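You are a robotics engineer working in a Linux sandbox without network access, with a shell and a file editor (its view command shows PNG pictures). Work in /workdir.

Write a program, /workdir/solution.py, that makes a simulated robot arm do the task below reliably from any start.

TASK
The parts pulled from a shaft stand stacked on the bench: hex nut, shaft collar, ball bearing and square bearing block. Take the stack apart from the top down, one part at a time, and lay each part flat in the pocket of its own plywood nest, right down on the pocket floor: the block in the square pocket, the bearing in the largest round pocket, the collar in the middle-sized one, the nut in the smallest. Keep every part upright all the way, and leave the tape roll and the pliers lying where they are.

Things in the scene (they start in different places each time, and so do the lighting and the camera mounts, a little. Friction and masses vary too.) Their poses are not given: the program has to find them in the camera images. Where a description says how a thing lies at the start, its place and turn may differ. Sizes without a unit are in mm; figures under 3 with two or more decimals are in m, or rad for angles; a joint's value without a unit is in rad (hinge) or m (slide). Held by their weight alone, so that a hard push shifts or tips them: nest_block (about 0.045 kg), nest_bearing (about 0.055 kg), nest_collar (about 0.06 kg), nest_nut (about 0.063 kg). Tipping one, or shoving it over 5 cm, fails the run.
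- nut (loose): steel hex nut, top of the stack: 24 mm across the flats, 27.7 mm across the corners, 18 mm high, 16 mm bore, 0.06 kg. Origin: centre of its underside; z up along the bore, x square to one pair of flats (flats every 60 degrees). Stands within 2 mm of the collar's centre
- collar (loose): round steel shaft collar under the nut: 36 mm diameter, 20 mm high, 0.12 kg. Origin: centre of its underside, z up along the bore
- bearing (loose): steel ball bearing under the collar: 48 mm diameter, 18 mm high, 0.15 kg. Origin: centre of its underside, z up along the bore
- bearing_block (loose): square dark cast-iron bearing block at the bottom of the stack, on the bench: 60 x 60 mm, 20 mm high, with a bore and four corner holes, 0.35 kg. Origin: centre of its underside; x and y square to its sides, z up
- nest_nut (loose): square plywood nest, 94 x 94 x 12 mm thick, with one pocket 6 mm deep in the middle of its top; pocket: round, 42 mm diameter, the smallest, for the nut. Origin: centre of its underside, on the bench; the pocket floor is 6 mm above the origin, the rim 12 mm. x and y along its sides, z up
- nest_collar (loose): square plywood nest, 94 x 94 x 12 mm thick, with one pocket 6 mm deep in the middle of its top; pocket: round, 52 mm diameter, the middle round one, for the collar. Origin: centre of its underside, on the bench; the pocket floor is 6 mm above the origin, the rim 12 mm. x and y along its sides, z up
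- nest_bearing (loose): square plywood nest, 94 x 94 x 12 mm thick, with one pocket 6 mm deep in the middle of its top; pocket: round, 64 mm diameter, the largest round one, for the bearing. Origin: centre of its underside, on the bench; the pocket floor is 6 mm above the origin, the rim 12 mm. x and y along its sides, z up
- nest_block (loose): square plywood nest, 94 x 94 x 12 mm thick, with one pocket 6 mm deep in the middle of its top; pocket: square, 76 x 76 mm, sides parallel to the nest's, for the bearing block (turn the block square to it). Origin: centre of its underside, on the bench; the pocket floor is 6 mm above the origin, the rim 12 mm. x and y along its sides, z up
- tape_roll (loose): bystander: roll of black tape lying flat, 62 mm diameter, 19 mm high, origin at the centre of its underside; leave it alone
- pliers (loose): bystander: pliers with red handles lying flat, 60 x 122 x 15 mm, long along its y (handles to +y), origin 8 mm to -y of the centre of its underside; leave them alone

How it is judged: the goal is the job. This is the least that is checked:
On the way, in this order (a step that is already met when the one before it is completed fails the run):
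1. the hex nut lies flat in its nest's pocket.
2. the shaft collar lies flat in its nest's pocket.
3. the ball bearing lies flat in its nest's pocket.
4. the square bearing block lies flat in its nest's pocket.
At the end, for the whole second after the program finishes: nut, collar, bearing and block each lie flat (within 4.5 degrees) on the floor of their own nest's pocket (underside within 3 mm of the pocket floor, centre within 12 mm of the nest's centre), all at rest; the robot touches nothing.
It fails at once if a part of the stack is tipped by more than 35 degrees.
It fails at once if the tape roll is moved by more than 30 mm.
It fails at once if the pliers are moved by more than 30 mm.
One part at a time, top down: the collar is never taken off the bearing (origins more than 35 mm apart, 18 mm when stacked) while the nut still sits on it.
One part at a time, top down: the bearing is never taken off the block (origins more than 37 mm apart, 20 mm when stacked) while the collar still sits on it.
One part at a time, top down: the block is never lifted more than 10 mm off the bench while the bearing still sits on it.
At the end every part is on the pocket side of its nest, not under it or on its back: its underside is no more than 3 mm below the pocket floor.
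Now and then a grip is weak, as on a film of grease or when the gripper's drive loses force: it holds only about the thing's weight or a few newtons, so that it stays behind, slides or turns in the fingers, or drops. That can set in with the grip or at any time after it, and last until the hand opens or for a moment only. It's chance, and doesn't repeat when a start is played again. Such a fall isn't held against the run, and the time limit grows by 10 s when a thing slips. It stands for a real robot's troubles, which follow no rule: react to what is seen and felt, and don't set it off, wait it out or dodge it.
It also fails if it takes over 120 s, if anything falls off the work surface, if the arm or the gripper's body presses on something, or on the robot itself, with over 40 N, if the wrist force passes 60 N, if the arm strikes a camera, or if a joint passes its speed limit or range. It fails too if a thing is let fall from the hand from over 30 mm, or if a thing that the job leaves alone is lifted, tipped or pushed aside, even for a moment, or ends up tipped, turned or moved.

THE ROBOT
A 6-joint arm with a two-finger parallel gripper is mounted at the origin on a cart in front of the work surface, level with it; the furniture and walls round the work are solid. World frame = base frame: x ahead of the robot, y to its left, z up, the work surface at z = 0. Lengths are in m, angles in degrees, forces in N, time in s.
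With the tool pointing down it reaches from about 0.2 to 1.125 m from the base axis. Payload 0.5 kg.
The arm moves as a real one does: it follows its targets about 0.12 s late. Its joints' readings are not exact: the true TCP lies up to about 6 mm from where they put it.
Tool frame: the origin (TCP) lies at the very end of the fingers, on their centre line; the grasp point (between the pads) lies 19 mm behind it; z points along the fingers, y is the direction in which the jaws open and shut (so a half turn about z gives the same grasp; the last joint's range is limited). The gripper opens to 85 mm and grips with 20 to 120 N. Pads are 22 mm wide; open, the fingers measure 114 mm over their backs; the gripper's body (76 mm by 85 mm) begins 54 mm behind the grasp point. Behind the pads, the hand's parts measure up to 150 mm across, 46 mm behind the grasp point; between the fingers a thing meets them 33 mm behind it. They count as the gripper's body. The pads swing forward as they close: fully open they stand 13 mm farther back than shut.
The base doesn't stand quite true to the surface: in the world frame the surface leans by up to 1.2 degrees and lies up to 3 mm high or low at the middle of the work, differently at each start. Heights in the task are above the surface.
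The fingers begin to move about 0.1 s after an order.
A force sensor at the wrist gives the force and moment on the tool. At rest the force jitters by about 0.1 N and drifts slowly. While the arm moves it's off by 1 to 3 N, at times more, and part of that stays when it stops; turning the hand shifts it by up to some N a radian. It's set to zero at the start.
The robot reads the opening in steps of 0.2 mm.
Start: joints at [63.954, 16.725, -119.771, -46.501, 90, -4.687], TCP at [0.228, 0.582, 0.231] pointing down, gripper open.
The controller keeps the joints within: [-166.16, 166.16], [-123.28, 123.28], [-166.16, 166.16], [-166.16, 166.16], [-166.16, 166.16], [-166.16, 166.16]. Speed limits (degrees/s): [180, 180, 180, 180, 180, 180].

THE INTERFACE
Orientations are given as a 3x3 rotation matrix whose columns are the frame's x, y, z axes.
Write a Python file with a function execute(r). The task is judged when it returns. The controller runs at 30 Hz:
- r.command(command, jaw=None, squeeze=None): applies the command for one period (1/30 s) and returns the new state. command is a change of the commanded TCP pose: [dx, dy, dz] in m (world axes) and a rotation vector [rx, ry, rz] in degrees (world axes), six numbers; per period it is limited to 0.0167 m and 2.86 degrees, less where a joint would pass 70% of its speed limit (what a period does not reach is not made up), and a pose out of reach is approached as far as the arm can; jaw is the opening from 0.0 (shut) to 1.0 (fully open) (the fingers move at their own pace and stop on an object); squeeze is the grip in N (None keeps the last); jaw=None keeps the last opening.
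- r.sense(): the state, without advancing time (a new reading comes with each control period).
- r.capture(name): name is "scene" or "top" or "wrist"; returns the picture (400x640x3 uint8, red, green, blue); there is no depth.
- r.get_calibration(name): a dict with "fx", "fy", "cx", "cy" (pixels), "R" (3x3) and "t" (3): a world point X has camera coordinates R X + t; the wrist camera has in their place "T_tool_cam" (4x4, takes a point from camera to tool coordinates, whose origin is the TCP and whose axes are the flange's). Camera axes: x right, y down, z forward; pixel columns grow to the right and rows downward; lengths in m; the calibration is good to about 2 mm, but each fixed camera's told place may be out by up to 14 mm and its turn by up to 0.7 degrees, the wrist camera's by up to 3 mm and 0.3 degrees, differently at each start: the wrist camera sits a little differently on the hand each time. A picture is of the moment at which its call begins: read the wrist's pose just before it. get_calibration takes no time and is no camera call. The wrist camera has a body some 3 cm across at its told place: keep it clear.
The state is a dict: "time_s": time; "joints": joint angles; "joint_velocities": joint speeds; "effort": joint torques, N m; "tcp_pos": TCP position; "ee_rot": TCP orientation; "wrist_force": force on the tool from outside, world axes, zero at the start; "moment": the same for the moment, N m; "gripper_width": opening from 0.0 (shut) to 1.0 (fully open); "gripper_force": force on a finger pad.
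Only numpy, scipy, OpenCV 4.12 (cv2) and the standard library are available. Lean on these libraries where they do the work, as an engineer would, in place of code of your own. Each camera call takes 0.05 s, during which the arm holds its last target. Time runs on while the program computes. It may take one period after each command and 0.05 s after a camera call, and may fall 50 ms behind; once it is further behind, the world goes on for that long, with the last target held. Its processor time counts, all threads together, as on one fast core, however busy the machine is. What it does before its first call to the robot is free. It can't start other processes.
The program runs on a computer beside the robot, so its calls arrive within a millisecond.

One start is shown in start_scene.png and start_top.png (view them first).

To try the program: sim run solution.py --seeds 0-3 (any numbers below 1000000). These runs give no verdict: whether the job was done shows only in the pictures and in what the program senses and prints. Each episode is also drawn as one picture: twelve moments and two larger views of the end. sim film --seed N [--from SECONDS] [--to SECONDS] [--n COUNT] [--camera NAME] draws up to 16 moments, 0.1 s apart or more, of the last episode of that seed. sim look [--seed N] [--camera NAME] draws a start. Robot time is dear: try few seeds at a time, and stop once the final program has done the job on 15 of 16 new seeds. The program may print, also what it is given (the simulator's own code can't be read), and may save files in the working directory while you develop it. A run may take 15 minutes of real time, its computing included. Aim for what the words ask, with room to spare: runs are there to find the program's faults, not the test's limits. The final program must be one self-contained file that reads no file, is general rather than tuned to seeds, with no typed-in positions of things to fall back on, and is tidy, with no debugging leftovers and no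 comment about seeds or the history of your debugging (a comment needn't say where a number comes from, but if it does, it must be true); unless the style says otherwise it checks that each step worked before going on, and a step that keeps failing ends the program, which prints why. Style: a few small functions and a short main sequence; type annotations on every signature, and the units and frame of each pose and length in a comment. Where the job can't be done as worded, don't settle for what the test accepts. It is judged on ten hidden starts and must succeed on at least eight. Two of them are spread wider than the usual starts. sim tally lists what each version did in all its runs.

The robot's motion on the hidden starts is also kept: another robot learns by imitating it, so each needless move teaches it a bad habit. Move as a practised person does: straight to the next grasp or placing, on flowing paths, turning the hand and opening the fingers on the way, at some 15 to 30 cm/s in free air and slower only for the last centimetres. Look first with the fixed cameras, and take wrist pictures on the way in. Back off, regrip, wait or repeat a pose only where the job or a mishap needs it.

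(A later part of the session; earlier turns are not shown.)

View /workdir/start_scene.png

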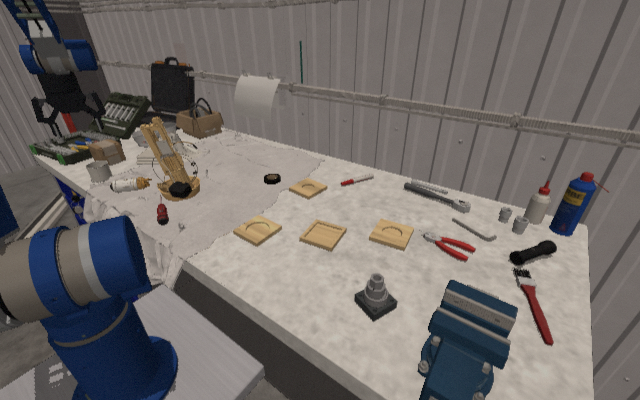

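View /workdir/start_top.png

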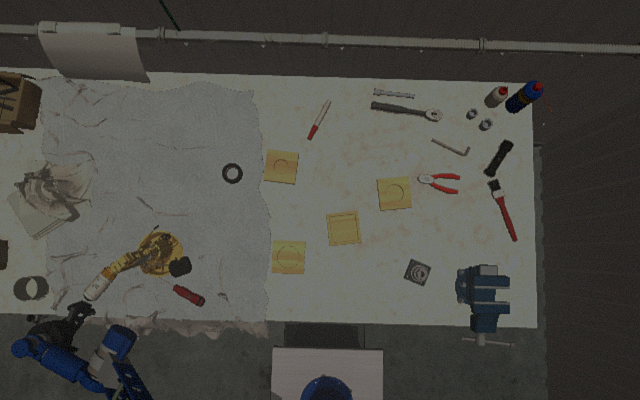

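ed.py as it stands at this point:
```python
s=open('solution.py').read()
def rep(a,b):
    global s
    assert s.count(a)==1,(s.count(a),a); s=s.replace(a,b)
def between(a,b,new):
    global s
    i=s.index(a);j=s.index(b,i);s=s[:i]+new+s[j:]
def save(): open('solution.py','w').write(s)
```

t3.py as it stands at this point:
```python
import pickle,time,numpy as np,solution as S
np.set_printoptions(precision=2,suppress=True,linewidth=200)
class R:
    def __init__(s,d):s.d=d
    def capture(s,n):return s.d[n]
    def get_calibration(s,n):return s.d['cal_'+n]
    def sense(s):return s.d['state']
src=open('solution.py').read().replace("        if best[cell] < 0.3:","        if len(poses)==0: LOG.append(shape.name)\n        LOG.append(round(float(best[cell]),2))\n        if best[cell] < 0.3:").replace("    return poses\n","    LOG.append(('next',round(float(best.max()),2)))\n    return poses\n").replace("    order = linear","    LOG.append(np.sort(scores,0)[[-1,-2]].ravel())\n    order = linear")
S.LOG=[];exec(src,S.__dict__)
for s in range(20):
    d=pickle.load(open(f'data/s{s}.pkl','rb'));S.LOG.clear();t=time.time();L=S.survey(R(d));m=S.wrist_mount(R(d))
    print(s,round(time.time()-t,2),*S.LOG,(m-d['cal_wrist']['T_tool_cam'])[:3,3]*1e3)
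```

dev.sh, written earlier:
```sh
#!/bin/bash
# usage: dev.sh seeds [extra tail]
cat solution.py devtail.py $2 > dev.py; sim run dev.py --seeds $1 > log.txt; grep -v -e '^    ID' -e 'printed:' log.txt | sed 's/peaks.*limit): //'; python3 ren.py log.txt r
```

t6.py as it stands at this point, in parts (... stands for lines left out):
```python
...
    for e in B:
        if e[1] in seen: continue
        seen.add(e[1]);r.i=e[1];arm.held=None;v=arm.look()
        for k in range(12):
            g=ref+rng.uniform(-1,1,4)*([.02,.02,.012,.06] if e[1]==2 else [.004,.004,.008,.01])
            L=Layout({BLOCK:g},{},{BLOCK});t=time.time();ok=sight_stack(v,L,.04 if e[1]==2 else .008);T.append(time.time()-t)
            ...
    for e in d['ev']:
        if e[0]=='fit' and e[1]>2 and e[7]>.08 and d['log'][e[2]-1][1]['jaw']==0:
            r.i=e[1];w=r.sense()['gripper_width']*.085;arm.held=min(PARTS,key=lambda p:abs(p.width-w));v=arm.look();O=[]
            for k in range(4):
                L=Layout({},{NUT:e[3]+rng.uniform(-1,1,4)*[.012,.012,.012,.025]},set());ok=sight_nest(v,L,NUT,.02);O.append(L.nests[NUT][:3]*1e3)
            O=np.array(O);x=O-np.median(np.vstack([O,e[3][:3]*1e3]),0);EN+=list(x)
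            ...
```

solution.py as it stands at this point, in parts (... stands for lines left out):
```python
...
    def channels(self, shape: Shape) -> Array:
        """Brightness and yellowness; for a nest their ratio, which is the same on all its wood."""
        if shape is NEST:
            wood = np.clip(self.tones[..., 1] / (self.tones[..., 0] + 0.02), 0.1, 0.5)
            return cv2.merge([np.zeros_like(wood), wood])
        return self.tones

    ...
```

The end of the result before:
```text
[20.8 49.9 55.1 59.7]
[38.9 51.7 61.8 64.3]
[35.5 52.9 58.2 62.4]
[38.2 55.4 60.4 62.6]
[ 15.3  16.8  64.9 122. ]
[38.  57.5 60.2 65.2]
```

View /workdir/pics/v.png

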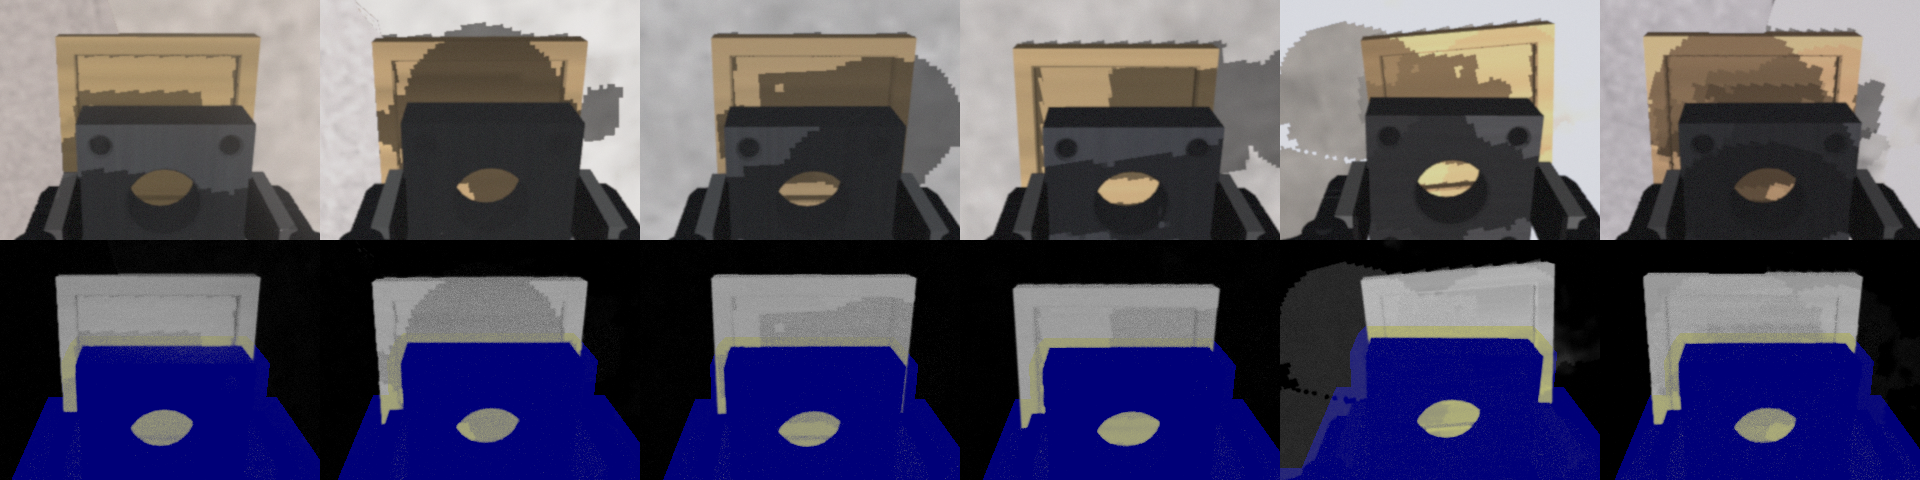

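```bash
cd /workdir; python3 - <<'E'
from ed import *
rep('''            wood = np.clip(self.tones[..., 1] / (self.tones[..., 0] + 0.02), 0.1, 0.5)
''','''            wood = self.tones[..., 1] / (self.tones[..., 0] + 0.02)
            usual = float(np.median(np.append(wood[wood > 0.25][::16], 0.5)))
            wood = np.clip(wood / usual, 0.3, 0.62)
''')
save()
E
sed -i 's/for k in range(12)/for k in range(1)/; s/for k in range(4)/for k in range(12)/' t6.py; python3 t6.py | cut -c1-150| tail -8; python3 t3.py | cut -c1-140 | awk '{print $1,$15,$16,$17,$18,$19,$20,$21,$22}' | paste - - ; ./dev.sh 10-13 droptail.py
```

```text
data/r1.pkl 17 nest block [  6.8  -0.   35.5  -0.2   9.7  -5.1   6.8  -0.   35.5  -3.5 -14.2  -6.6   6.8  -0.   35.5   0.7   8.5   0.    6.8   0.   35
  -0.5  10.1  -6.6]
data/r1.pkl 21 nest block [ -6.7 -13.9 -23.2  -2.7   8.5 -17.8   1.6   0.   17.7   1.6  -0.   17.7  -6.  -12.7 -19.5   1.6   0.   17.7  -2.7   8.4 -17
   1.6  -0.   17.7]
near 41 mean [ 0.  -0.1 -0. ] sd [0.1 0.3 0.4] max [0.4 0.8 1. ]
far 10 mean [ 0.5 -0.4  0.5] sd [0.3 0.7 1.2] max [0.9 1.6 2.7]
nest 468 mean [ 0.  -0.1  0.2] sd [0.9 1.9 4.4] max [ 6.8 15.7 35.5]
0.09578704833984375 0.02028679847717285
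0 0.11 0.14 0.09 0.02 0.01 0.02 0.01] [	1 0.15 0.15 0.12 0.01 0.07 0.01 0.02] [1.72
2 0.13 0.14 0.15 0. 0.03 0. 0.02] [	3 0.12 0.13 0.09 0.01 0.01 0.03 0.02] [
4 0.12 0.11 0.11 0.01 0.03 0.01 0. ]	5 0.12 0.16 0.12 0. 0.01 0. 0.03] [-1.41
6 0.1 0.1 0.09 0.01 0.01 0.02 0.02] [	7 0.16 0.13 0.16 0.02 0.01 0.01 0.01] [0.73
8 0.13 0.12 0.1 0. 0.02 0.03 0.02] [1.54	9 0.14 0.14 0.14 0.08 0.02 0. 0.01] [
10 0.08 0.09 0.09 0.02 0.02 0.01 0.01] [	11 0.14 0.18 0.14 0.02 0.09 0.01 0.06] [
12 0.14 0.12 0.11 0.03 0.01 0.01 0.04] [-0.7	13 0.1 0.1 0.09 0.04 0.02 0. 0. ]
14 0.13 0.11 0.14 0.03 0.02 0.02 0.01] [	15 0.1 0.13 0.12 0.01 0.01 0.08 0.03] [0.13
16 0.18 0.13 0.13 0.01 0. 0.04 0.04] [2.13	17 0.13 0.1 0.1 0.01 0. 0.01 0.02] [-1.09
18 0.11 0.11 0.13 0.05 0.01 0.01 0.01] [	19 0.11 0.11 0.13 0.01 0.01 0.03 0.06] [
seed 10: ran (41.22 s, 2.02 s of it while the program computed)
  {'wrist_N': 12.95, 'joint_speed': 0.27}
    nut: it slipped out of the fingers
       at t 7.88 [557.3  93.   62.2  43. ]
    collar: it slipped out of the fingers
       at t 16.44 [ 517.5 -105.    67.6   40.7]
    bearing: it slipped out of the fingers
       at t 24.45 [625.3 -85.9  62.   40.6]
    block: it slipped out of the fingers
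       at t 33.34 [522.8 -78.   53.    7.9]
    All four parts lie in their pockets.
seed 11: ran (43.87 s, 2.03 s of it while the program computed)
  {'wrist_N': 11.59, 'joint_speed': 0.44}
    nut: it slipped out of the fingers
       at t 6.11 [462.9  -1.5  75.   -5. ]
    collar: it slipped out of the fingers
       at t 17.87 [546.3 -56.5  61.6   6.2]
    bearing: it slipped out of the fingers
       at t 28.86 [646.6 154.3  46.5   6.3]
    block: it slipped out of the fingers
       at t 36.82 [494.3 135.1  44.5 -23.9]
    All four parts lie in their pockets.
seed 12: ran (41.98 s, 2.17 s of it while the program computed)
  {'wrist_N': 12.39, 'joint_speed': 0.27}
    nut: it slipped out of the fingers
       at t 5.96 [560.8  49.3  93.1  21.8]
    collar: it slipped out of the fingers
       at t 17.0 [ 451.6 -126.7   49.7   -8.1]
    bearing: it slipped out of the fingers
       at t 26.5 [409.9 257.7  45.3   6.9]
    block: it slipped out of the fingers
       at t 34.3 [449.2  89.2  47.4 -11.7]
    All four parts lie in their pockets.
seed 13: ran (44.54 s, 2.16 s of it while the program computed)
  {'wrist_N': 11.94, 'joint_speed': 0.42}
    nut: it slipped out of the fingers
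       at t 8.03 [457.5 214.2  62.1   7.6]
    collar: it slipped out of the fingers
       at t 19.37 [614.7 225.   44.3   6.2]
    bearing: it slipped out of the fingers
       at t 29.38 [ 426.6 -121.    39.8    6.3]
    block: it slipped out of the fingers
       at t 37.41 [ 576.6 -143.3   51.3   39.6]
    All four parts lie in their pockets.
seed 10 drawn, picture: /workdir/pics/film_44_10.png
seed 11 drawn, picture: /workdir/pics/film_44_11.png
seed 12 drawn, picture: /workdir/pics/film_44_12.png
seed 13 drawn, picture: /workdir/pics/film_44_13.png
4 run
```

View /workdir/pics/film_44_13.png

```bash
cd /workdir; cat -n solution.py | sed -n '1,330p'
```

```bash
cd /workdir; cat -n solution.py | sed -n '331,800p'
```

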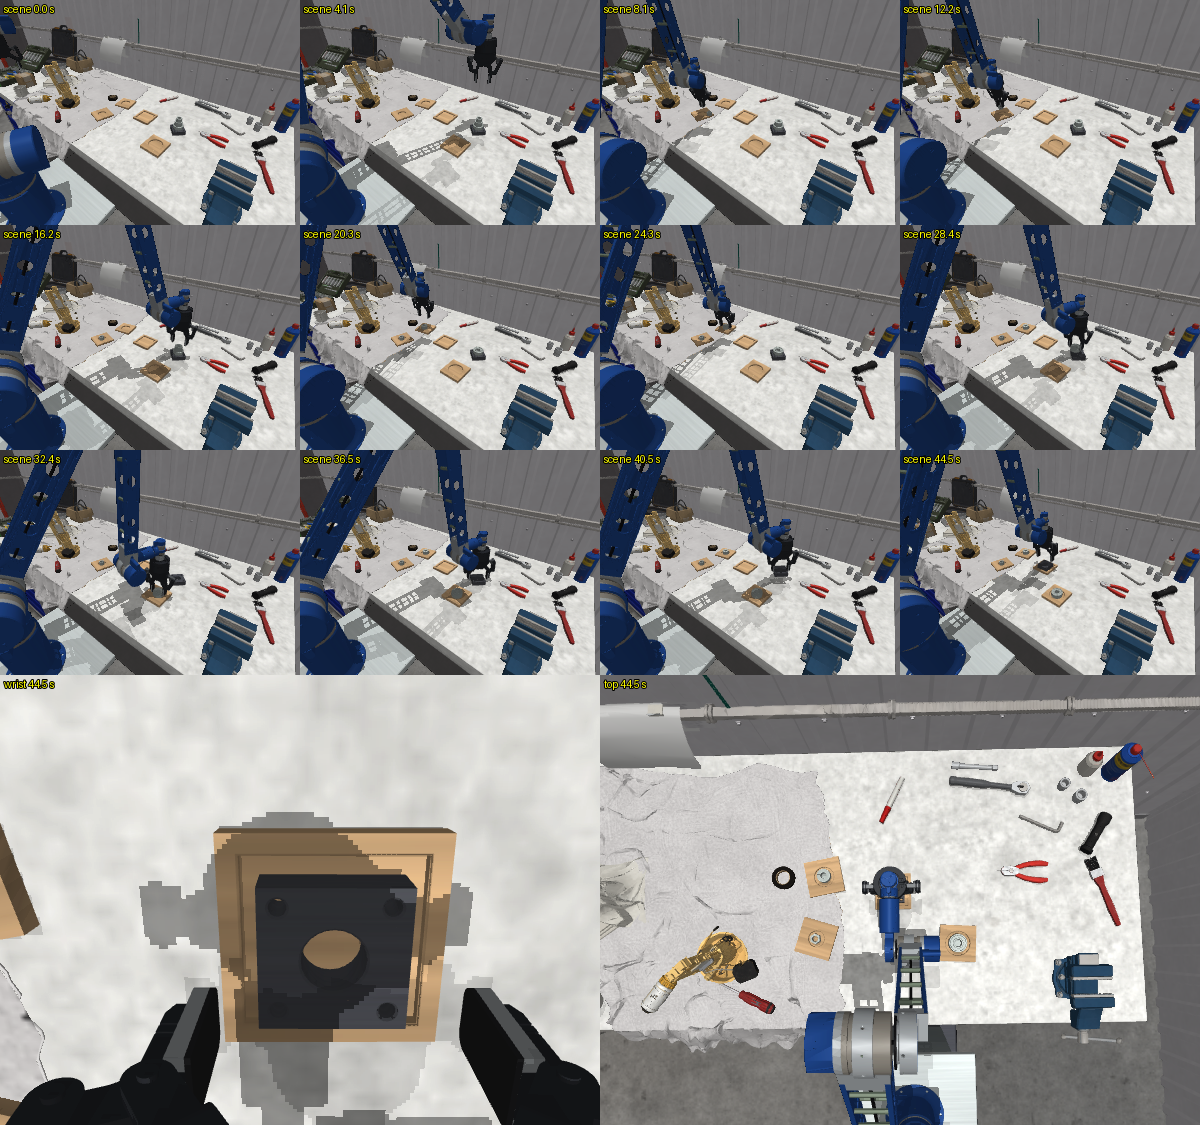

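```text
     1	"""Take the stack apart from the top down and lay each part in its own nest.
     2	
     3	The top camera finds the stack and tells the nests apart. Wrist pictures on the way in correct
     4	each grasp and each placing, the wrist force finds the pocket floor, and a picture on the way up
     5	checks the result. A part that slips is looked for and picked up again.
     6	
     7	Units are m, rad, s and N. A pose is the array (x, y, z, yaw) in the world frame, unless its
     8	comment names another frame. A thing's pose is that of the centre of its underside. The hand's
     9	is that of the TCP with the tool pointing down, yaw being the heading of the tool's x axis.
    10	"""
    11	from __future__ import annotations
    12	
    13	from collections import deque
    14	from copy import copy
    15	from dataclasses import dataclass
    16	from itertools import product
    17	from typing import Any, Iterable
    18	
    19	import cv2
    20	import numpy as np
    21	from scipy.optimize import least_squares, linear_sum_assignment
    22	from scipy.spatial.transform import Rotation
    23	
    24	Array = np.ndarray
    25	Edges = tuple[Array, Array]  # points (m) on a thing's edges and their unit tangents, in its frame
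    26	
    27	
    28	@dataclass(frozen=True)
    29	class Shape:
    30	    """An upright prism, in m: `width` across the flats, `sides` 0 for a round one."""
    31	    name: str
    32	    sides: int
    33	    width: float
    34	    height: float
    35	    pocket: float = 0.0  # width of the pocket that it goes in
    36	    holes: tuple[tuple[float, float, float], ...] = ()  # x, y and diameter of those that show on top
    37	
    38	
    39	NUT = Shape("nut", 6, 0.024, 0.018, pocket=0.042, holes=((0, 0, 0.016),))
    40	COLLAR = Shape("collar", 0, 0.036, 0.020, pocket=0.052, holes=((0, 0, 0.016),))
    41	BEARING = Shape("bearing", 0, 0.048, 0.018, pocket=0.064, holes=((0, 0, 0.020),))
    42	BLOCK = Shape("block", 4, 0.060, 0.020, pocket=0.076,
    43	              holes=tuple(product((-0.022, 0.022), (-0.022, 0.022), (0.008,))))
    44	NEST = Shape("nest", 4, 0.094, 0.012)
    45	PARTS = (NUT, COLLAR, BEARING, BLOCK)  # top down
    46	LEVEL = {NUT: 0.058, COLLAR: 0.038, BEARING: 0.020, BLOCK: 0.0}  # m, underside above the bench
    47	FLOOR = 0.006  # m, a pocket's floor above the bench
    48	
    49	RATE = 30  # control periods per s
    50	FAST, SLOW, CREEP = 0.26, 0.10, 0.02  # m/s: free air, last centimetres, feeling for the floor
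    51	TURN = 1.0  # rad/s
    52	RAMP = 0.45  # s to reach speed
    53	HEADING = 0.35  # rad, the hand's favourite yaw: well within the last joint's range
    54	ENTRY = 0.33  # m, world z of the TCP over the tall clutter beside the start pose
    55	HEADROOM = 0.022  # m, kept above whatever is passed over
    56	STROKE = 0.085  # m, full opening of the jaws
    57	JAW_ROOM = 0.018  # m, opening beyond a part's width
    58	GRIP_HEIGHT = 0.010  # m, fingertips above a part's underside, so they stay above the nest's rim
    59	SQUEEZE = 60.0  # N
    60	TOUCH = 5.0  # N, rise of the upward wrist force that counts as contact
    61	GAP = 0.001  # m, least gap to the pocket's wall of a part that was felt to be on the floor
    62	WIDE_GAP = 0.005  # m, the same for any other: one that leans on the rim looks further in than it is
    63	ATTEMPTS = 5  # for each part
    64	X, Y, Z, YAW = range(4)
    65	UP = np.array([0.0, 0.0, 1.0, 0.0])
    66	# Rotations (3x3): upright, then the ways in which a fallen part may lean on the edge of a nest.
    67	LEANS = Rotation.from_rotvec([[0, 0, 0]] + [
    68	    [tilt * np.cos(side), tilt * np.sin(side), 0]
    69	    for tilt in (0.13, 0.26, 0.42) for side in np.arange(8) * np.pi / 4]).as_matrix()
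    70	
    71	
    72	class Mishap(Exception):
    73	    """A step did not work, and the part is not in the hand."""
    74	
    75	
    76	class GiveUp(Exception):
    77	    """The job cannot go on."""
    78	
    79	
    80	@dataclass
    81	class Layout:
    82	    """Latest known world poses of the parts and of each part's nest."""
    83	    parts: dict[Shape, Array]
    84	    nests: dict[Shape, Array]
    85	    stack: set[Shape]  # the parts that still stand at their level in the stack
    86	
    87	    def bench(self, pose: Array) -> float:
    88	        """World z (m) of the bench near a pose: that of the closest nest."""
    89	        return min(self.nests.values(), key=lambda nest: distance(nest, pose))[Z]
    90	
    91	
    92	# ---------------------------------------------------------------------------------- geometry
    93	
    94	def distance(a: Array, b: Array) -> float:
    95	    """Horizontal distance (m) between two poses."""
    96	    return float(np.hypot(*(a - b)[:2]))
    97	
    98	
    99	def placed(pose: Array, points: Array) -> Array:
   100	    """Points (m) given in a thing's frame, in the frame of its pose."""
   101	    c, s = np.cos(pose[YAW]), np.sin(pose[YAW])
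   102	    return points @ np.array([[c, s, 0], [-s, c, 0], [0, 0, 1]]) + pose[:3]
   103	
   104	
   105	def local(pose: Array, points: Array) -> Array:
   106	    """World points (m) in the frame of a thing at a world pose."""
   107	    return placed(np.array([0, 0, 0, -pose[YAW]]), points - pose[:3])
   108	
   109	
   110	def extents(shape: Shape, pose: Array, points: Array) -> Array:
   111	    """How far (m) world points lie from the axis of a shape at a world pose, to compare with
   112	    half its width: for a square, along the nearer of its axes."""
   113	    return np.linalg.norm(local(pose, points)[:, :2], np.inf if shape.sides == 4 else 2, axis=1)
   114	
   115	
   116	def outline(sides: int, width: float, z: float, count: int = 48) -> Edges:
   117	    """A regular polygon, or a circle for 0 sides, round the z axis at height z (m)."""
   118	    k = np.arange(count) + 0.5
   119	    angle, along = 2 * np.pi * k / count, np.zeros(count)
   120	    if sides:
   121	        side, share = np.divmod(k * sides / count, 1)
   122	        angle, along = 2 * np.pi * side / sides, (2 * share - 1) * np.tan(np.pi / sides)
   123	    normal = np.c_[np.cos(angle), np.sin(angle), np.zeros(count)]
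   124	    tangent = np.c_[-normal[:, 1], normal[:, 0], np.zeros(count)]
   125	    return (normal + along[:, None] * tangent) * width / 2 + [0, 0, z], tangent
   126	
   127	
   128	def hull(shape: Shape, pose: Array, margin: float) -> Array:
   129	    """World points (m) that enclose a shape at a world pose, widened by a margin (m)."""
   130	    foot = outline(shape.sides, shape.width + 2 * margin, 0.0)[0]
   131	    return placed(pose, np.vstack([foot, foot + [0, 0, shape.height]]))
   132	
   133	
   134	def tip_setback(opening: float) -> float:
   135	    """How far (m) the fingertips stand behind the TCP at an opening (m): they swing on an arc."""
   136	    link, shut = 0.057, -0.103  # a finger link's length (m), and the sine of its angle when shut
   137	    return link * (np.sqrt(1 - shut ** 2) - np.sqrt(1 - (shut + opening / 2 / link) ** 2))
   138	
   139	
   140	def square_to(shape: Shape, yaw: float, hand_yaw: float) -> float:
   141	    """The hand's yaw (rad) that puts the jaws on the flats of a shape at `yaw`, turning little."""
   142	    if not shape.sides:
   143	        return hand_yaw
   144	    pitch, yaw = 2 * np.pi / shape.sides, yaw + np.pi / 2
   145	    return yaw + pitch * round((0.8 * hand_yaw + 0.2 * HEADING - yaw) / pitch)
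   146	
   147	
   148	# ------------------------------------------------------------------------------------ vision
   149	
   150	class View:
   151	    """A picture; `camera` (4x4, m) takes camera points to the frame in which things are sought."""
   152	
   153	    def __init__(self, image: Array, lens: dict[str, Any], camera: Array) -> None:
   154	        self.eye = camera[:3, 3]
   155	        pinhole = np.array([[lens["fx"], 0, lens["cx"]], [0, lens["fy"], lens["cy"]], [0, 0, 1]])
   156	        self.projection = pinhole @ np.linalg.inv(camera)[:3]
   157	        self.clear = np.zeros(image.shape[:2], np.uint8)  # 1 where nothing is in the way
   158	        self.clear[6:-6, 6:-6] = 1
   159	        # In linear light blur does not shift an edge. The bench is made white, so that neither
   160	        # it nor the shadows on it have any yellowness.
   161	        light = cv2.LUT(image, np.float32(np.linspace(0, 1, 256) ** 2.2))
   162	        bench = np.median(light[::8, ::8].reshape(-1, 3), axis=0)
   163	        self.rgb = cv2.transform(light, np.diag(1 / bench))
   164	        self.tones = cv2.transform(self.rgb, np.array([[0.3, 0.5, 0.2], [0.5, 0.5, -1]]))
   165	        self.level = cv2.blur(self.tones[..., 0], (5, 5)) + 0.03  # contrast is relative to this
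   166	
   167	    def channels(self, shape: Shape) -> Array:
   168	        """Brightness and yellowness; for a nest their ratio, which is the same on all its wood."""
   169	        if shape is NEST:
   170	            wood = self.tones[..., 1] / (self.tones[..., 0] + 0.02)
   171	            usual = float(np.median(np.append(wood[wood > 0.25][::16], 0.5)))
   172	            wood = np.clip(wood / usual, 0.3, 0.62)
   173	            return cv2.merge([np.zeros_like(wood), wood])
   174	        return self.tones
   175	
   176	    def project(self, points: Array) -> Array:
   177	        """Pixels (column, row) of points (m)."""
   178	        pixels = cv2.perspectiveTransform(points.reshape(1, -1, 3), self.projection)
   179	        return pixels.reshape(*points.shape[:-1], 2)
   180	
   181	    def without(self, *bodies: Array) -> View:
   182	        """This view, leaving out what lies behind the convex hull of each body's points (m)."""
   183	        view = copy(self)
   184	        view.clear = self.clear.copy()
   185	        for body in bodies:
   186	            cv2.fillConvexPoly(view.clear, cv2.convexHull(self.project(body).astype(np.int32)), 0)
   187	        return view
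   188	
   189	    def edges(self, shape: Shape, pose: Array, lean: Array) -> Edges:
   190	        """The edges that show of a shape at a pose, turned by `lean` (3x3) about its middle."""
   191	        width = shape.width * (1.0 if shape.sides else 0.987)  # a round part's side is faceted
   192	        top, tangent = outline(shape.sides, width, shape.height, 72)
   193	        foot, middle = top * [1, 1, 0], np.array([0, 0, shape.height / 2])
   194	        sight = (local(pose, self.eye) - middle) @ lean + middle - foot
   195	        facing = sight[:, X] * tangent[:, Y] > sight[:, Y] * tangent[:, X]
   196	        # The silhouette counts most: the top's inner edge is often faint, and on a nest unseen.
   197	        shown = ~facing | ((np.arange(len(top)) % 2 == 0) & (shape is not NEST))
   198	        pieces = [(top[shown], tangent[shown]), (foot[facing], tangent[facing])]
   199	        for x, y, diameter in shape.holes:
   200	            rim, along = outline(0, diameter, shape.height, round(diameter / 0.0008))
   201	            pieces.append((rim + [x, y, 0], along))
   202	        points, tangents = map(np.vstack, zip(*pieces))
   203	        return (points - middle) @ lean.T + middle, tangents @ lean.T
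   204	
   205	    def draw(self, edges: Edges, pose: Array) -> tuple[Array, Array]:
   206	        """Pixels of a thing's edges at a pose, and their unit normals in the picture."""
   207	        pixels = self.project(placed(pose, edges[0]))
   208	        along = self.project(placed(pose, edges[0] + 1e-3 * edges[1])) - pixels
   209	        return pixels, along[:, ::-1] * [1, -1] / np.linalg.norm(along, axis=1, keepdims=True)
   210	
   211	
   212	def sample(image: Array, pixels: Array) -> Array:
   213	    """An image's values at a two-dimensional array of pixels (column, row)."""
   214	    return cv2.remap(image, np.asarray(pixels, np.float32), None, cv2.INTER_LINEAR)
   215	
   216	
   217	def grid(reach: float, step: float) -> Array:
   218	    """A square grid of horizontal shifts (x, y, 0), up to `reach` (m) each way."""
   219	    ticks = np.arange(-reach, reach + step / 2, step)
   220	    return np.stack(np.meshgrid(ticks, ticks, [0.0], indexing="ij"), axis=-1)[:, :, 0]
   221	
   222	
   223	def edge_field(view: View, channels: Array) -> Array:
   224	    """For each pixel a vector at twice the gradient's angle, of length 1 on a distinct edge."""
   225	    smooth = cv2.GaussianBlur(channels, (0, 0), 1.2)
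   226	    gx, gy = cv2.Sobel(smooth, -1, 1, 0, scale=1 / 8), cv2.Sobel(smooth, -1, 0, 1, scale=1 / 8)
   227	    xx, yy, xy = (both[..., 0] + both[..., 1] for both in (gx * gx, gy * gy, gx * gy))
   228	    weight = view.clear / (xx + yy + (0.02 * view.level) ** 2)
   229	    return cv2.merge([(xx - yy) * weight, 2 * xy * weight])
   230	
   231	
   232	def slide(view: View, field: Array, edges: Edges, pose: Array, reach: float) -> tuple[Array, float]:
   233	    """The pose, up to `reach` (m) sideways from a given one, at which a thing's edges run most
   234	    nearly as the picture's do, and how nearly: 1 at best."""
   235	    shifts = grid(reach, np.clip(reach / 10, 0.0008, 0.001 + reach / 60)).reshape(-1, 3)
   236	    points, (nx, ny) = placed(pose, edges[0]), np.float32(view.draw(edges, pose)[1].T)
   237	    moved = np.tile(np.float32(shifts), len(points)) + np.float32(points).ravel()
   238	    seen = sample(field, view.project(moved.reshape(len(shifts), -1, 3))).reshape(len(shifts), -1)
   239	    scores = seen @ np.c_[nx * nx - ny * ny, 2 * nx * ny].ravel() / len(points)
   240	    return pose + np.r_[shifts[scores.argmax()], 0], float(scores.max())
   241	
   242	
   243	def nearest_edges(view: View, channels: Array, pixels: Array, normals: Array,
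   244	                  span: int) -> tuple[Array, Array]:
   245	    """The picture's edge within `span` pixels of each pixel along its normal, and its weight."""
   246	    offsets = np.arange(-span - 1, span + 1.1, 0.5)
   247	    lines = pixels[:, None] + offsets[:, None] * normals[:, None]
   248	    profile = sum(sample(channels, lines + normals[:, None, ::-1] * [k, -k]) for k in (-1, 0, 1)) / 3
   249	    slope, offsets = np.linalg.norm(profile[:, 2:] - profile[:, :-2], axis=2), offsets[2:-2]
   250	    before, at, after = slope[:, :-2], slope[:, 1:-1], slope[:, 2:]
   251	    peaks = at * ((at >= before) & (at > after))
   252	    best = np.arange(len(pixels)), (peaks * np.exp(-2 * (offsets / span) ** 2)).argmax(axis=1)
   253	    fine = 0.25 * (before - after)[best] / np.minimum((before - 2 * at + after)[best], -1e-9)
   254	    level, clear = (sample(image, pixels[:, None])[:, 0] for image in (view.level, view.clear))
   255	    weights = np.minimum(peaks[best] / (0.1 * level + 1e-6), 1) * clear
   256	    return pixels + (offsets[best[1]] + np.clip(fine, -0.5, 0.5))[:, None] * normals, weights
   257	
   258	
   259	def refine(view: View, channels: Array, edges: Edges, guess: Array, doubt: Array) -> Array:
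   260	    """Fit a pose to the picture's edges; `doubt` is the spread of the guess (m, m, m, rad)."""
   261	    smooth, change = cv2.GaussianBlur(channels, (0, 0), 0.7), np.zeros(4)
   262	    for span in (4, 3, 2):  # pixels
   263	        pixels, normals = view.draw(edges, guess + change * doubt)
   264	        targets, weights = nearest_edges(view, smooth, pixels, normals, span)
   265	
   266	        def misfit(trial: Array) -> Array:
   267	            drawn = view.project(placed(guess + trial * doubt, edges[0]))
   268	            gaps = ((drawn - targets) * normals).sum(axis=1) / (span ** 2 / 10)
   269	            return np.r_[weights * np.sign(gaps) * np.sqrt(np.log1p(gaps ** 2)), trial]
   270	
   271	        change = least_squares(misfit, change, max_nfev=8).x
   272	    return guess + change * doubt
   273	
   274	
   275	def locate(view: View, shape: Shape, guesses: list[Array], reach: float, z_doubt: float = 1e-4,
   276	           leans: Array = LEANS[:1]) -> tuple[Array, float]:
   277	    """World pose of a shape within `reach` (m) of one of some guessed poses, and how well it
   278	    matches; `z_doubt` (m) is how far out the guesses' heights may be."""
   279	    channels = view.channels(shape)
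   280	    field = edge_field(view, channels)
   281	    tries = [(*slide(view, field, view.edges(shape, guess, lean), guess, reach), lean)
   282	             for guess, lean in product(guesses, leans)]
   283	    pose, _, lean = max(tries, key=lambda found: found[1])
   284	    edges, doubt = view.edges(shape, pose, lean), [0.004, 0.004, z_doubt, 0.1 if shape.sides else 1e-6]
   285	    return slide(view, field, edges, refine(view, channels, edges, pose, np.array(doubt)), 0.0)
   286	
   287	
   288	def variants(pose: Array, rises: Iterable[float], turns: Iterable[float] = (0.0,)) -> list[Array]:
   289	    """A pose raised by each of some heights (m) and turned by each of some angles (rad)."""
   290	    return [pose + [0, 0, rise, turn] for rise, turn in product(rises, turns)]
   291	
   292	
   293	def all_turns(shape: Shape) -> Array:
   294	    """Angles (rad) that between them cover every look of a shape."""
   295	    return np.arange(0, 2 * np.pi / shape.sides, 0.025 * shape.sides) if shape.sides else np.zeros(1)
   296	
   297	
   298	def pad_edges(opening: float) -> Edges:
   299	    """The edges of the two finger pads at an opening (m), in the tool frame."""
   300	    lines = [((0.0107, 0.0013, -0.003), (0.0107, 0.0013, -0.030)),  # rubber against metal
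   301	             ((0.005, 0, 0), (-0.006, 0, 0)),  # tip, along the gripping face
   302	             ((-0.0107, 0, -0.005), (-0.0107, 0, -0.018)),  # far side
   303	             ((0.0086, 0.001, 0), (0.0086, 0.005, 0))]  # tip, towards the camera
   304	    tip = -tip_setback(opening) - 0.0012  # the tip as seen lies a little behind the tip as felt
   305	    one = np.array(lines) + [0, opening / 2, tip]
   306	    first, last = np.vstack([one, one * [1, -1, 1]]).transpose(1, 0, 2)
   307	    tangents = (last - first) / np.linalg.norm(last - first, axis=1, keepdims=True)
   308	    return np.linspace(first, last, 8).reshape(-1, 3), np.tile(tangents, (8, 1))
   309	
   310	
   311	def wrist_mount(r: Any) -> Array:
   312	    """The wrist camera's pose in the tool frame (4x4, m), corrected by where it sees the pads."""
   313	    lens, edges = r.get_calibration("wrist"), pad_edges(r.sense()["gripper_width"] * STROKE)
   314	    mount = np.array(lens["T_tool_cam"], float)
   315	    view = View(r.capture("wrist"), lens, mount)
   316	    shift, score = slide(view, edge_field(view, view.tones), edges, np.zeros(4), 0.005)
   317	    shift = refine(view, view.tones, edges, shift, np.array([0.003, 0.003, 0.003, 0.004]))
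   318	    if score > 0.4 and np.abs(shift[:3]).max() < 0.006:
   319	        mount[:3, 3] -= shift[:3]
   320	    return mount
   321	
   322	
   323	def find_squares(view: View, channel: Array, shape: Shape, count: int) -> list[Array]:
   324	    """World poses of the `count` squares within reach that stand out best, by 1 at the most,
   325	    from their surroundings in a channel of the top picture."""
   326	    step, border = 0.003, 22  # m per cell of the map; cells round it that hold no centre
   327	    cells = grid(0.57, step) + [0.55, 0, shape.height]
   328	    plan = cv2.GaussianBlur(sample(channel, view.project(cells)), (0, 0), 0.7)
   329	    cells, size = cells[border:-border, border:-border], len(plan) - 2 * border
   330	    points, tangents = outline(4, shape.width, 0.0, 24)
```

```text
   331	    near_corner = np.abs((points * tangents).sum(axis=1)) > shape.width / 6
   332	    points, outward = points[near_corner], np.cross(tangents, [0, 0, 1])[near_corner]
   333	    yaws, scores = np.radians(np.arange(-45, 45, 6)), []
   334	    for yaw in yaws:
   335	        inner, outer = (np.rint(placed(np.r_[0, 0, 0, yaw], points + gap * outward) / step)
   336	                        .astype(int) + border for gap in (-0.004, 0.007))
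   337	        steps = np.minimum([plan[i:i + size, j:j + size] - plan[k:k + size, m:m + size]
   338	                            for (i, j, _), (k, m, _) in zip(inner, outer)], 1)
   339	        scores.append(steps.mean(axis=0) - steps.std(axis=0))
   340	    best, poses = np.max(scores, axis=0), []
   341	    for _ in range(count):
   342	        cell = np.unravel_index(best.argmax(), best.shape)
   343	        if best[cell] < 0.3:
   344	            raise GiveUp(f"the top camera shows {len(poses)} of {count}: {shape.name}")
   345	        poses.append(np.r_[cells[cell][:2], 0, yaws[np.argmax([s[cell] for s in scores])]])
   346	        best[np.linalg.norm(cells - cells[cell], axis=2) < shape.width] = 0
   347	    return poses
   348	
   349	
   350	def pocket_score(view: View, channel: Array, nest: Array, part: Shape) -> float:
   351	    """How dark a line the rim of a part's pocket makes, if the nest at a world pose has one."""
   352	    shifts = grid(0.003, 0.001).reshape(-1, 1, 3)
   353	    rings = (outline(4 if part is BLOCK else 0, part.pocket + change, NEST.height)[0]
   354	             for change in (-0.008, -0.001, 0.006))
   355	    inner, rim, outer = (sample(channel, view.project(placed(nest, ring + shifts))) for ring in rings)
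   356	    return float(((inner + outer) / 2 - rim).mean(axis=1).max())
   357	
   358	
   359	def survey(r: Any) -> Layout:
   360	    """Find the stack and the four nests in the top picture, to about 3 cm."""
   361	    lens = r.get_calibration("top")
   362	    camera = np.linalg.inv(np.vstack([np.c_[lens["R"], lens["t"]], [0, 0, 0, 1]]))
   363	    view = View(r.capture("top"), lens, camera)
   364	    red, green, blue = cv2.split(np.log(view.rgb + 0.005) / 2.2)
   365	    brightest = np.maximum(np.maximum(red, green), blue)
   366	    coloured = np.abs(cv2.blur(red - blue, (5, 5)))
   367	    block, = find_squares(view, -(brightest + np.maximum(coloured - 0.2, 0) * 2) / 0.5, BLOCK, 1)
   368	    yellow = ((red + green) / 2 - blue) / 0.35
   369	    nests = [locate(view, NEST, [nest], 0.003)[0]
   370	             for nest in find_squares(view, yellow, NEST, len(PARTS))]
   371	    scores = [[pocket_score(view, (red + green) / 2, nest, part) for nest in nests] for part in PARTS]
   372	    order = linear_sum_assignment(scores, maximize=True)[1]
   373	    return Layout({part: block + LEVEL[part] * UP for part in PARTS},
   374	                  {part: nests[k] for part, k in zip(PARTS, order)}, set(PARTS))
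   375	
   376	
   377	# ------------------------------------------------------------------------------------ motion
   378	
   379	class Arm:
   380	    """Moves the hand by smooth strokes that add up where they overlap, so that paths flow."""
   381	
   382	    def __init__(self, r: Any) -> None:
   383	        self.r, self.mount = r, wrist_mount(r)
   384	        self.state = r.sense()
   385	        self.target = self.pose()  # the pose commanded so far
   386	        self.plan = np.zeros((0, 4))  # its change in each coming period
   387	        self.jaw = STROKE  # m, commanded opening
   388	        self.held: Shape | None = None
   389	        self.forces: deque[float] = deque([0.0], maxlen=12)  # N, latest upward wrist forces
   390	
   391	    def pose(self) -> Array:
   392	        """The hand's measured pose."""
   393	        axis = self.state["ee_rot"][:, 0]
   394	        return np.r_[self.state["tcp_pos"], np.arctan2(axis[Y], axis[X])]
   395	
   396	    def opening(self) -> float:
   397	        """The measured opening (m)."""
   398	        return self.state["gripper_width"] * STROKE
   399	
   400	    def goal(self) -> Array:
   401	        """The pose at which the plan ends."""
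   402	        return self.target + self.plan.sum(axis=0)
   403	
   404	    def shift(self, change: Array, speed: float = FAST, delay: int = 0) -> int:
   405	        """Plan a change of pose at a top speed (m/s) after `delay` periods; return its end."""
   406	        cruise = max(np.linalg.norm(change[:3]) / speed, abs(change[YAW]) / TURN, 0.05)
   407	        ramp = min(RAMP, np.sqrt(cruise * RAMP))
   408	        count, delay = int(np.ceil((max(cruise, ramp) + ramp) * RATE)), max(delay, 0)
   409	        times = (np.arange(count) + 0.5) / RATE
   410	        pace = np.sin(np.pi / 2 * np.minimum(np.minimum(times, times[::-1]) / ramp, 1)) ** 2
   411	        self.plan = np.pad(self.plan, ((0, max(delay + count - len(self.plan), 0)), (0, 0)))
   412	        self.plan[delay:delay + count] += np.outer(pace / pace.sum(), change)
   413	        return delay + count
   414	
   415	    def rise(self, z: float) -> int:
   416	        """Plan to go up to world z (m), if that is higher; return the periods that it takes."""
   417	        gap = z - self.goal()[Z]
   418	        return self.shift(gap * UP) if gap > 0.002 else 0
   419	
   420	    def brake(self) -> None:
   421	        """Replace the plan by a short, smooth stop."""
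   422	        self.plan = np.linspace(1, 0, 8)[1:, None] * self.plan[:1].sum(axis=0)
   423	
   424	    def step(self) -> None:
   425	        """Carry out one period of the plan, watching the grip."""
   426	        change, self.plan = self.plan[:1].sum(axis=0), self.plan[1:]
   427	        self.target = self.target + change
   428	        self.state = self.r.command([*change[:3], 0.0, 0.0, np.degrees(change[YAW])],
   429	                                    jaw=self.jaw / STROKE, squeeze=SQUEEZE)
   430	        self.forces.append(self.state["wrist_force"][Z])
   431	        if self.held and self.opening() < self.held.width - 0.005:
   432	            raise Mishap("it slipped out of the fingers")
   433	
   434	    def run(self, periods: int | None = None) -> None:
   435	        """Carry out some periods of the plan, or all of it."""
   436	        for _ in range(len(self.plan) if periods is None else periods):
   437	            self.step()
   438	
   439	    def run_until_touch(self) -> bool:
   440	        """Carry out the plan, but stop where the hand or its load meets something below."""
   441	        for _ in range(len(self.plan) + 2):
   442	            self.step()
   443	            if self.forces[-1] - np.median(self.forces) > TOUCH:
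   444	                self.plan = np.tile(np.clip(self.pose()[Z] - self.target[Z], 0, 0.02) / 2 * UP, (2, 1))
   445	                return True
   446	        return False
   447	
   448	    def look(self) -> View:
   449	        """A wrist picture in the world frame, with the hand and its load masked out."""
   450	        self.state, tool = self.r.sense(), np.eye(4)
   451	        tool[:3, :3], tool[:3, 3] = self.state["ee_rot"], self.state["tcp_pos"]
   452	        view = View(self.r.capture("wrist"), self.r.get_calibration("wrist"), tool @ self.mount)
   453	        half, tip = self.opening() / 2, 0.001 - tip_setback(self.opening())
   454	        spans = (((half, half + 0.013), (tip, -0.06)), ((-half, -half - 0.013), (tip, -0.06)),
   455	                 ((-0.08, 0.08), (-0.052, -0.09)))  # tool y and z (m) of the fingers and knuckles
   456	        bodies = [np.array(list(product((-0.013, 0.013), *span))) @ tool[:3, :3].T + tool[:3, 3]
   457	                  for span in spans]
   458	        if self.held:
   459	            bodies.append(hull(self.held, self.pose() - hang(self.held) * UP, 0.004))
   460	        return view.without(*bodies)
   461	
   462	
   463	def hang(part: Shape) -> float:
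   464	    """Height (m) of the TCP above the underside of a part in the grip."""
   465	    return GRIP_HEIGHT - tip_setback(part.width)
   466	
   467	
   468	def safe_height(layout: Layout, held: Shape | None, start: Array, end: Array) -> float:
   469	    """World z (m) at which the TCP and its load clear everything between two poses."""
   470	    line = np.linspace(start, end, 30)
   471	    tops = [max(layout.bench(start), layout.bench(end)) + FLOOR + BLOCK.height]
   472	    tops += [pose[Z] + part.height for part, pose in layout.parts.items()
   473	             if part is not held and np.hypot(*(line - pose)[:, :2].T).min() < 0.07]
   474	    return max(tops) + HEADROOM + (hang(held) if held else 0.0)
   475	
   476	
   477	def swoop(arm: Arm, layout: Layout, goal: Array) -> None:
   478	    """Plan one arc up, across and down to a pose, and follow it until the hand is above that."""
   479	    start = arm.goal()
   480	    lifted = arm.rise(safe_height(layout, arm.held, start, goal))
   481	    above = np.r_[goal[:2], safe_height(layout, arm.held, (3 * start + goal) / 4, goal), goal[YAW]]
   482	    arm.shift(above - arm.goal(), delay=round(0.6 * lifted))
   483	    arrival = len(arm.plan)
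   484	    arm.shift(goal - above, SLOW, delay=arrival - 7)
   485	    arm.run(arrival)
   486	
   487	
   488	# ------------------------------------------------------------------------------- the steps
   489	
   490	def sight_stack(view: View, layout: Layout, reach: float) -> bool:
   491	    """Update the stack's poses from the block, if that is within `reach` (m) of its place."""
   492	    old = layout.parts[BLOCK]
   493	    guesses = variants(old, np.linspace(-0.012, 0.012, 7), (-0.05, 0.05) if reach > 0.01 else (0.0,))
   494	    new, score = locate(view, BLOCK, guesses, reach, 0.006)
   495	    if score < 0.45:
   496	        return False
   497	    for part in layout.stack:
   498	        layout.parts[part] = layout.parts[part] + new - old
   499	    if NUT in layout.stack:  # the survey's error is much the same all over the bench
   500	        layout.nests = {part: nest + (new - old) * [1, 1, 1, 0] for part, nest in layout.nests.items()}
   501	    return True
   502	
   503	
   504	def sight_nest(view: View, layout: Layout, part: Shape, reach: float) -> bool:
   505	    """Update the pose of a part's nest, if that is within `reach` (m) of its place."""
   506	    depth = min(0.8 * reach, 0.016)
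   507	    turns = np.linspace(-0.3, 0.3, 7) if reach > 0.025 else (0.0,)
   508	    guesses = variants(layout.nests[part], np.arange(-depth, depth + 0.001, 0.0032), turns)
   509	    pose, score = locate(view, NEST, guesses, reach, depth / 2)
   510	    if score > 0.28:
   511	        layout.nests[part] = pose
   512	    return score > 0.28
   513	
   514	
   515	def sight_fallen(view: View, part: Shape, guess: Array) -> tuple[Array, float]:
   516	    """World pose of a part that may be leaning, close to a guessed pose, and how well it matches."""
   517	    turns = (-0.1, 0.0, 0.1) if part.sides else (0.0,)
   518	    guesses = variants(guess, np.linspace(-0.012, 0.012, 5), turns)
   519	    upright = locate(view, part, guesses, 0.008, 0.004)
   520	    leaning = locate(view, part, guesses, 0.008, 0.004, LEANS)
   521	    return leaning if leaning[1] > upright[1] + 0.05 else upright
   522	
   523	
   524	def find_again(view: View, layout: Layout, part: Shape, spot: Array, reach: float) -> bool:
   525	    """Update the pose of a part that was lost within `reach` (m) of a pose, if it is to be seen."""
   526	    last, distinct = layout.parts[part], 0.62
   527	    if part in layout.stack:
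   528	        pose, score = locate(view, part, variants(last, [0], all_turns(part)), 0.03)
   529	        left_behind = distance(spot, last) < 0.015 and distance(pose, last) < 0.008
   530	        if score > (0.35 if left_behind and part is not BLOCK else distinct):
   531	            layout.parts[part] = pose
   532	            return True
   533	    bench = np.r_[spot[:2], layout.bench(spot), 0]
   534	    rough, _ = locate(view, part, variants(bench, (-0.004, 0.008, 0.02), all_turns(part)), reach, 0.006)
   535	    pose, score = sight_fallen(view, part, rough)
   536	    if score > distinct:
   537	        layout.parts[part] = pose
   538	        layout.stack.discard(part)
   539	    return score > distinct
   540	
   541	
   542	def enter(arm: Arm, layout: Layout) -> None:
   543	    """Arc over the clutter towards the stack, and correct the survey by a look on the way down."""
   544	    nut = layout.parts[NUT]
   545	    arm.jaw = NUT.width + JAW_ROOM
   546	    arm.rise(ENTRY)
   547	    above = np.r_[nut[:2], ENTRY - 0.07, HEADING]
   548	    arrival = arm.shift(above - arm.goal(), delay=6)
   549	    arm.shift((nut[Z] + NUT.height + HEADROOM - above[Z]) * UP, 0.2, delay=arrival - 14)
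   550	    arm.run(arrival + 3)
   551	    view = arm.look()
   552	    if not sight_stack(view, layout, 0.04):
   553	        raise GiveUp("the wrist camera does not show the stack where the top camera did")
   554	    layout.parts[NUT] = locate(view, NUT, variants(layout.parts[NUT], [0], all_turns(NUT)), 0.006)[0]
   555	
   556	
   557	def finger_room(layout: Layout, part: Shape, yaw: float) -> float:
   558	    """Least gap (m) from the fingertips, open round a part at a hand's yaw (rad), to anything
   559	    that stands as high as they do."""
   560	    pose, reach = layout.parts[part], part.width / 2 + np.array([0, JAW_ROOM / 2 + 0.01])
   561	    tips = placed(np.r_[pose[:3], yaw], np.array(list(product((-0.011, 0, 0.011), [*reach, *-reach], [0]))))
   562	    things = [(NEST, nest) for nest in layout.nests.values()] + list(layout.parts.items())
   563	    return min((extents(shape, at, tips).min() - shape.width / 2 for shape, at in things
   564	                if shape is not part and at[Z] + shape.height > pose[Z] + GRIP_HEIGHT - 0.003),
   565	               default=np.inf)
   566	
   567	
   568	def grasp_pose(arm: Arm, layout: Layout, part: Shape) -> Array:
   569	    """The hand's pose for gripping a part; for a fallen one, turned to where the fingers fit."""
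   570	    pose = layout.parts[part]
   571	    yaw, z = square_to(part, pose[YAW], arm.goal()[YAW]), pose[Z] + hang(part)
   572	    if part not in layout.stack:
   573	        yaws = yaw + np.arange(-6, 7) * 2 * np.pi / (part.sides or 24)
   574	        yaw = max(yaws[np.abs(yaws - HEADING) < 1.65], key=lambda other: min(
   575	            finger_room(layout, part, other), 0.005) - 0.001 * abs(other - yaw))
   576	        if finger_room(layout, part, yaw) < 0:  # then grip just high enough to clear a nest
   577	            z += 0.004
   578	    return np.r_[pose[:2], z, yaw]
   579	
   580	
   581	def pick(arm: Arm, layout: Layout, part: Shape) -> None:
   582	    """Go to a part, correcting the aim by a picture from just above it, and grip it."""
   583	    arm.jaw = part.width + JAW_ROOM
   584	    swoop(arm, layout, grasp_pose(arm, layout, part))
   585	    view = arm.look()
   586	    if part in layout.stack:
   587	        sight_stack(view, layout, 0.008)
   588	        pose, score = locate(view, part, variants(layout.parts[part], [0], all_turns(part)), 0.006)
   589	    else:
   590	        pose, score = sight_fallen(view, part, layout.parts[part])
   591	    if score < 0.3:
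   592	        raise Mishap("it is not where it was last seen")
   593	    layout.parts[part] = pose
   594	    arm.shift(grasp_pose(arm, layout, part) - arm.goal())
   595	    if arm.run_until_touch():
   596	        raise Mishap("the fingers came down on something")
   597	    arm.jaw = 0.0
   598	    for _ in range(RATE):
   599	        before = arm.opening()
   600	        arm.step()
   601	        stalled = arm.state["gripper_force"] > 1 and before - arm.opening() < 0.0005
   602	        if stalled or arm.opening() < part.width - 0.005:
   603	            break
   604	    if abs(arm.opening() - part.width) > 0.005:
   605	        raise Mishap(f"the jaws closed to {arm.opening() * 1000:.0f} mm")
   606	    arm.held, arm.target = part, arm.pose()
   607	
   608	
   609	def release_pose(arm: Arm, layout: Layout, part: Shape) -> Array:
   610	    """The hand's pose at which the part in it rests on the floor of its pocket."""
   611	    nest, yaw = layout.nests[part], arm.goal()[YAW]
   612	    yaw = square_to(NEST, nest[YAW], yaw) if part is BLOCK else yaw
   613	    return np.r_[nest[:2], nest[Z] + FLOOR + hang(part), yaw]
   614	
   615	
   616	def place(arm: Arm, layout: Layout, part: Shape) -> bool:
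   617	    """Carry the held part to its nest, feel for the pocket floor, let go and start upwards.
   618	    Return whether the hand got as far down as the floor allows."""
   619	    above, beyond = 0.008, 0.003  # m above and below the floor between which the hand creeps
   620	    swoop(arm, layout, release_pose(arm, layout, part) + above * UP)
   621	    if not sight_nest(arm.look(), layout, part, 0.02):
   622	        arm.brake()
   623	        arm.rise(arm.goal()[Z] + 0.05)
   624	        arm.run()
   625	        if not sight_nest(arm.look(), layout, part, 0.06):
   626	            raise GiveUp(f"the wrist camera does not show the {part.name}'s nest")
   627	        swoop(arm, layout, release_pose(arm, layout, part) + above * UP)
   628	    arm.shift(release_pose(arm, layout, part) + above * UP - arm.goal())
   629	    arm.shift(-(above + beyond) * UP, CREEP, delay=len(arm.plan) - 8)
   630	    arm.run_until_touch()
   631	    right_down = arm.pose()[Z] < release_pose(arm, layout, part)[Z] + 0.004
   632	    arm.held, arm.jaw = None, part.width + JAW_ROOM
   633	    layout.stack.discard(part)
   634	    layout.parts[part] = arm.pose() - hang(part) * UP + [0, 0, 0, np.pi / 2]
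   635	    for _ in range(RATE):
   636	        arm.step()
   637	        if arm.opening() > part.width + 0.003:
   638	            break
   639	    arm.run(round(0.8 * arm.rise(safe_height(layout, None, arm.goal(), arm.goal()))))
   640	    return right_down
   641	
   642	
   643	def seated(view: View, layout: Layout, part: Shape, margin: float) -> bool:
   644	    """Whether a picture shows a part in its pocket, at least `margin` (m) from the wall."""
   645	    nest = layout.nests[part]
   646	    guess = np.r_[nest[:2], nest[Z] + FLOOR, layout.parts[part][YAW]]
   647	    pose, score = locate(view, part, [guess], 0.010)
   648	    if score < 0.45 or extents(part, nest, hull(part, pose, 0.0)).max() > part.pocket / 2 - margin:
   649	        return False
   650	    layout.parts[part] = pose
   651	    return True
   652	
   653	
   654	def recover(arm: Arm, layout: Layout, part: Shape) -> bool:
   655	    """Stop and find a part again below the hand; return whether it lies well in its pocket."""
   656	    spot, arm.held = arm.pose(), None
   657	    arm.brake()
   658	    # Height above the bench, reach round the spot and opening (m): a near look, then a wide one.
   659	    for height, reach, arm.jaw in ((0.08, 0.06, part.width + JAW_ROOM), (0.17, 0.12, STROKE)):
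   660	        arm.shift(np.r_[spot[:2], max(layout.bench(spot) + height, spot[Z]), spot[YAW]] - arm.goal())
   661	        arm.run(len(arm.plan) + 5)
   662	        view = arm.look()
   663	        if find_again(view, layout, part, spot, reach):
   664	            for other in PARTS:  # the fall may have knocked a nest
   665	                if distance(layout.parts[part], layout.nests[other]) < 0.12:
   666	                    sight_nest(view, layout, other, 0.03)
   667	            return (distance(layout.parts[part], layout.nests[part]) < 0.01
   668	                    and seated(view, layout, part, WIDE_GAP))
   669	    raise GiveUp(f"the {part.name} is not to be seen upright near where it was lost")
   670	
   671	
   672	def transfer(arm: Arm, layout: Layout, part: Shape) -> None:
   673	    """Bring one part into its pocket, trying again after a mishap."""
   674	    for _ in range(ATTEMPTS):
   675	        try:
   676	            pick(arm, layout, part)
   677	            right_down = place(arm, layout, part)
   678	            view = arm.look()
   679	            sight_nest(view, layout, part, 0.004)
   680	            if seated(view, layout, part, GAP if right_down else WIDE_GAP):
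   681	                return
   682	            raise Mishap("it is not clearly within its pocket")
   683	        except Mishap as mishap:
   684	            print(f"{part.name}: {mishap}")
   685	            if recover(arm, layout, part):
   686	                return
   687	    raise GiveUp(f"the {part.name} is not in its pocket after {ATTEMPTS} attempts")
   688	
   689	
   690	def execute(r: Any) -> None:
   691	    """Do the job with the robot `r`."""
   692	    try:
   693	        layout, arm = survey(r), Arm(r)
   694	        enter(arm, layout)
   695	        for part in PARTS:
   696	            transfer(arm, layout, part)
   697	        arm.run()
   698	        print("All four parts lie in their pockets.")
   699	    except GiveUp as reason:
   700	        print(f"Stopped: {reason}.")
```

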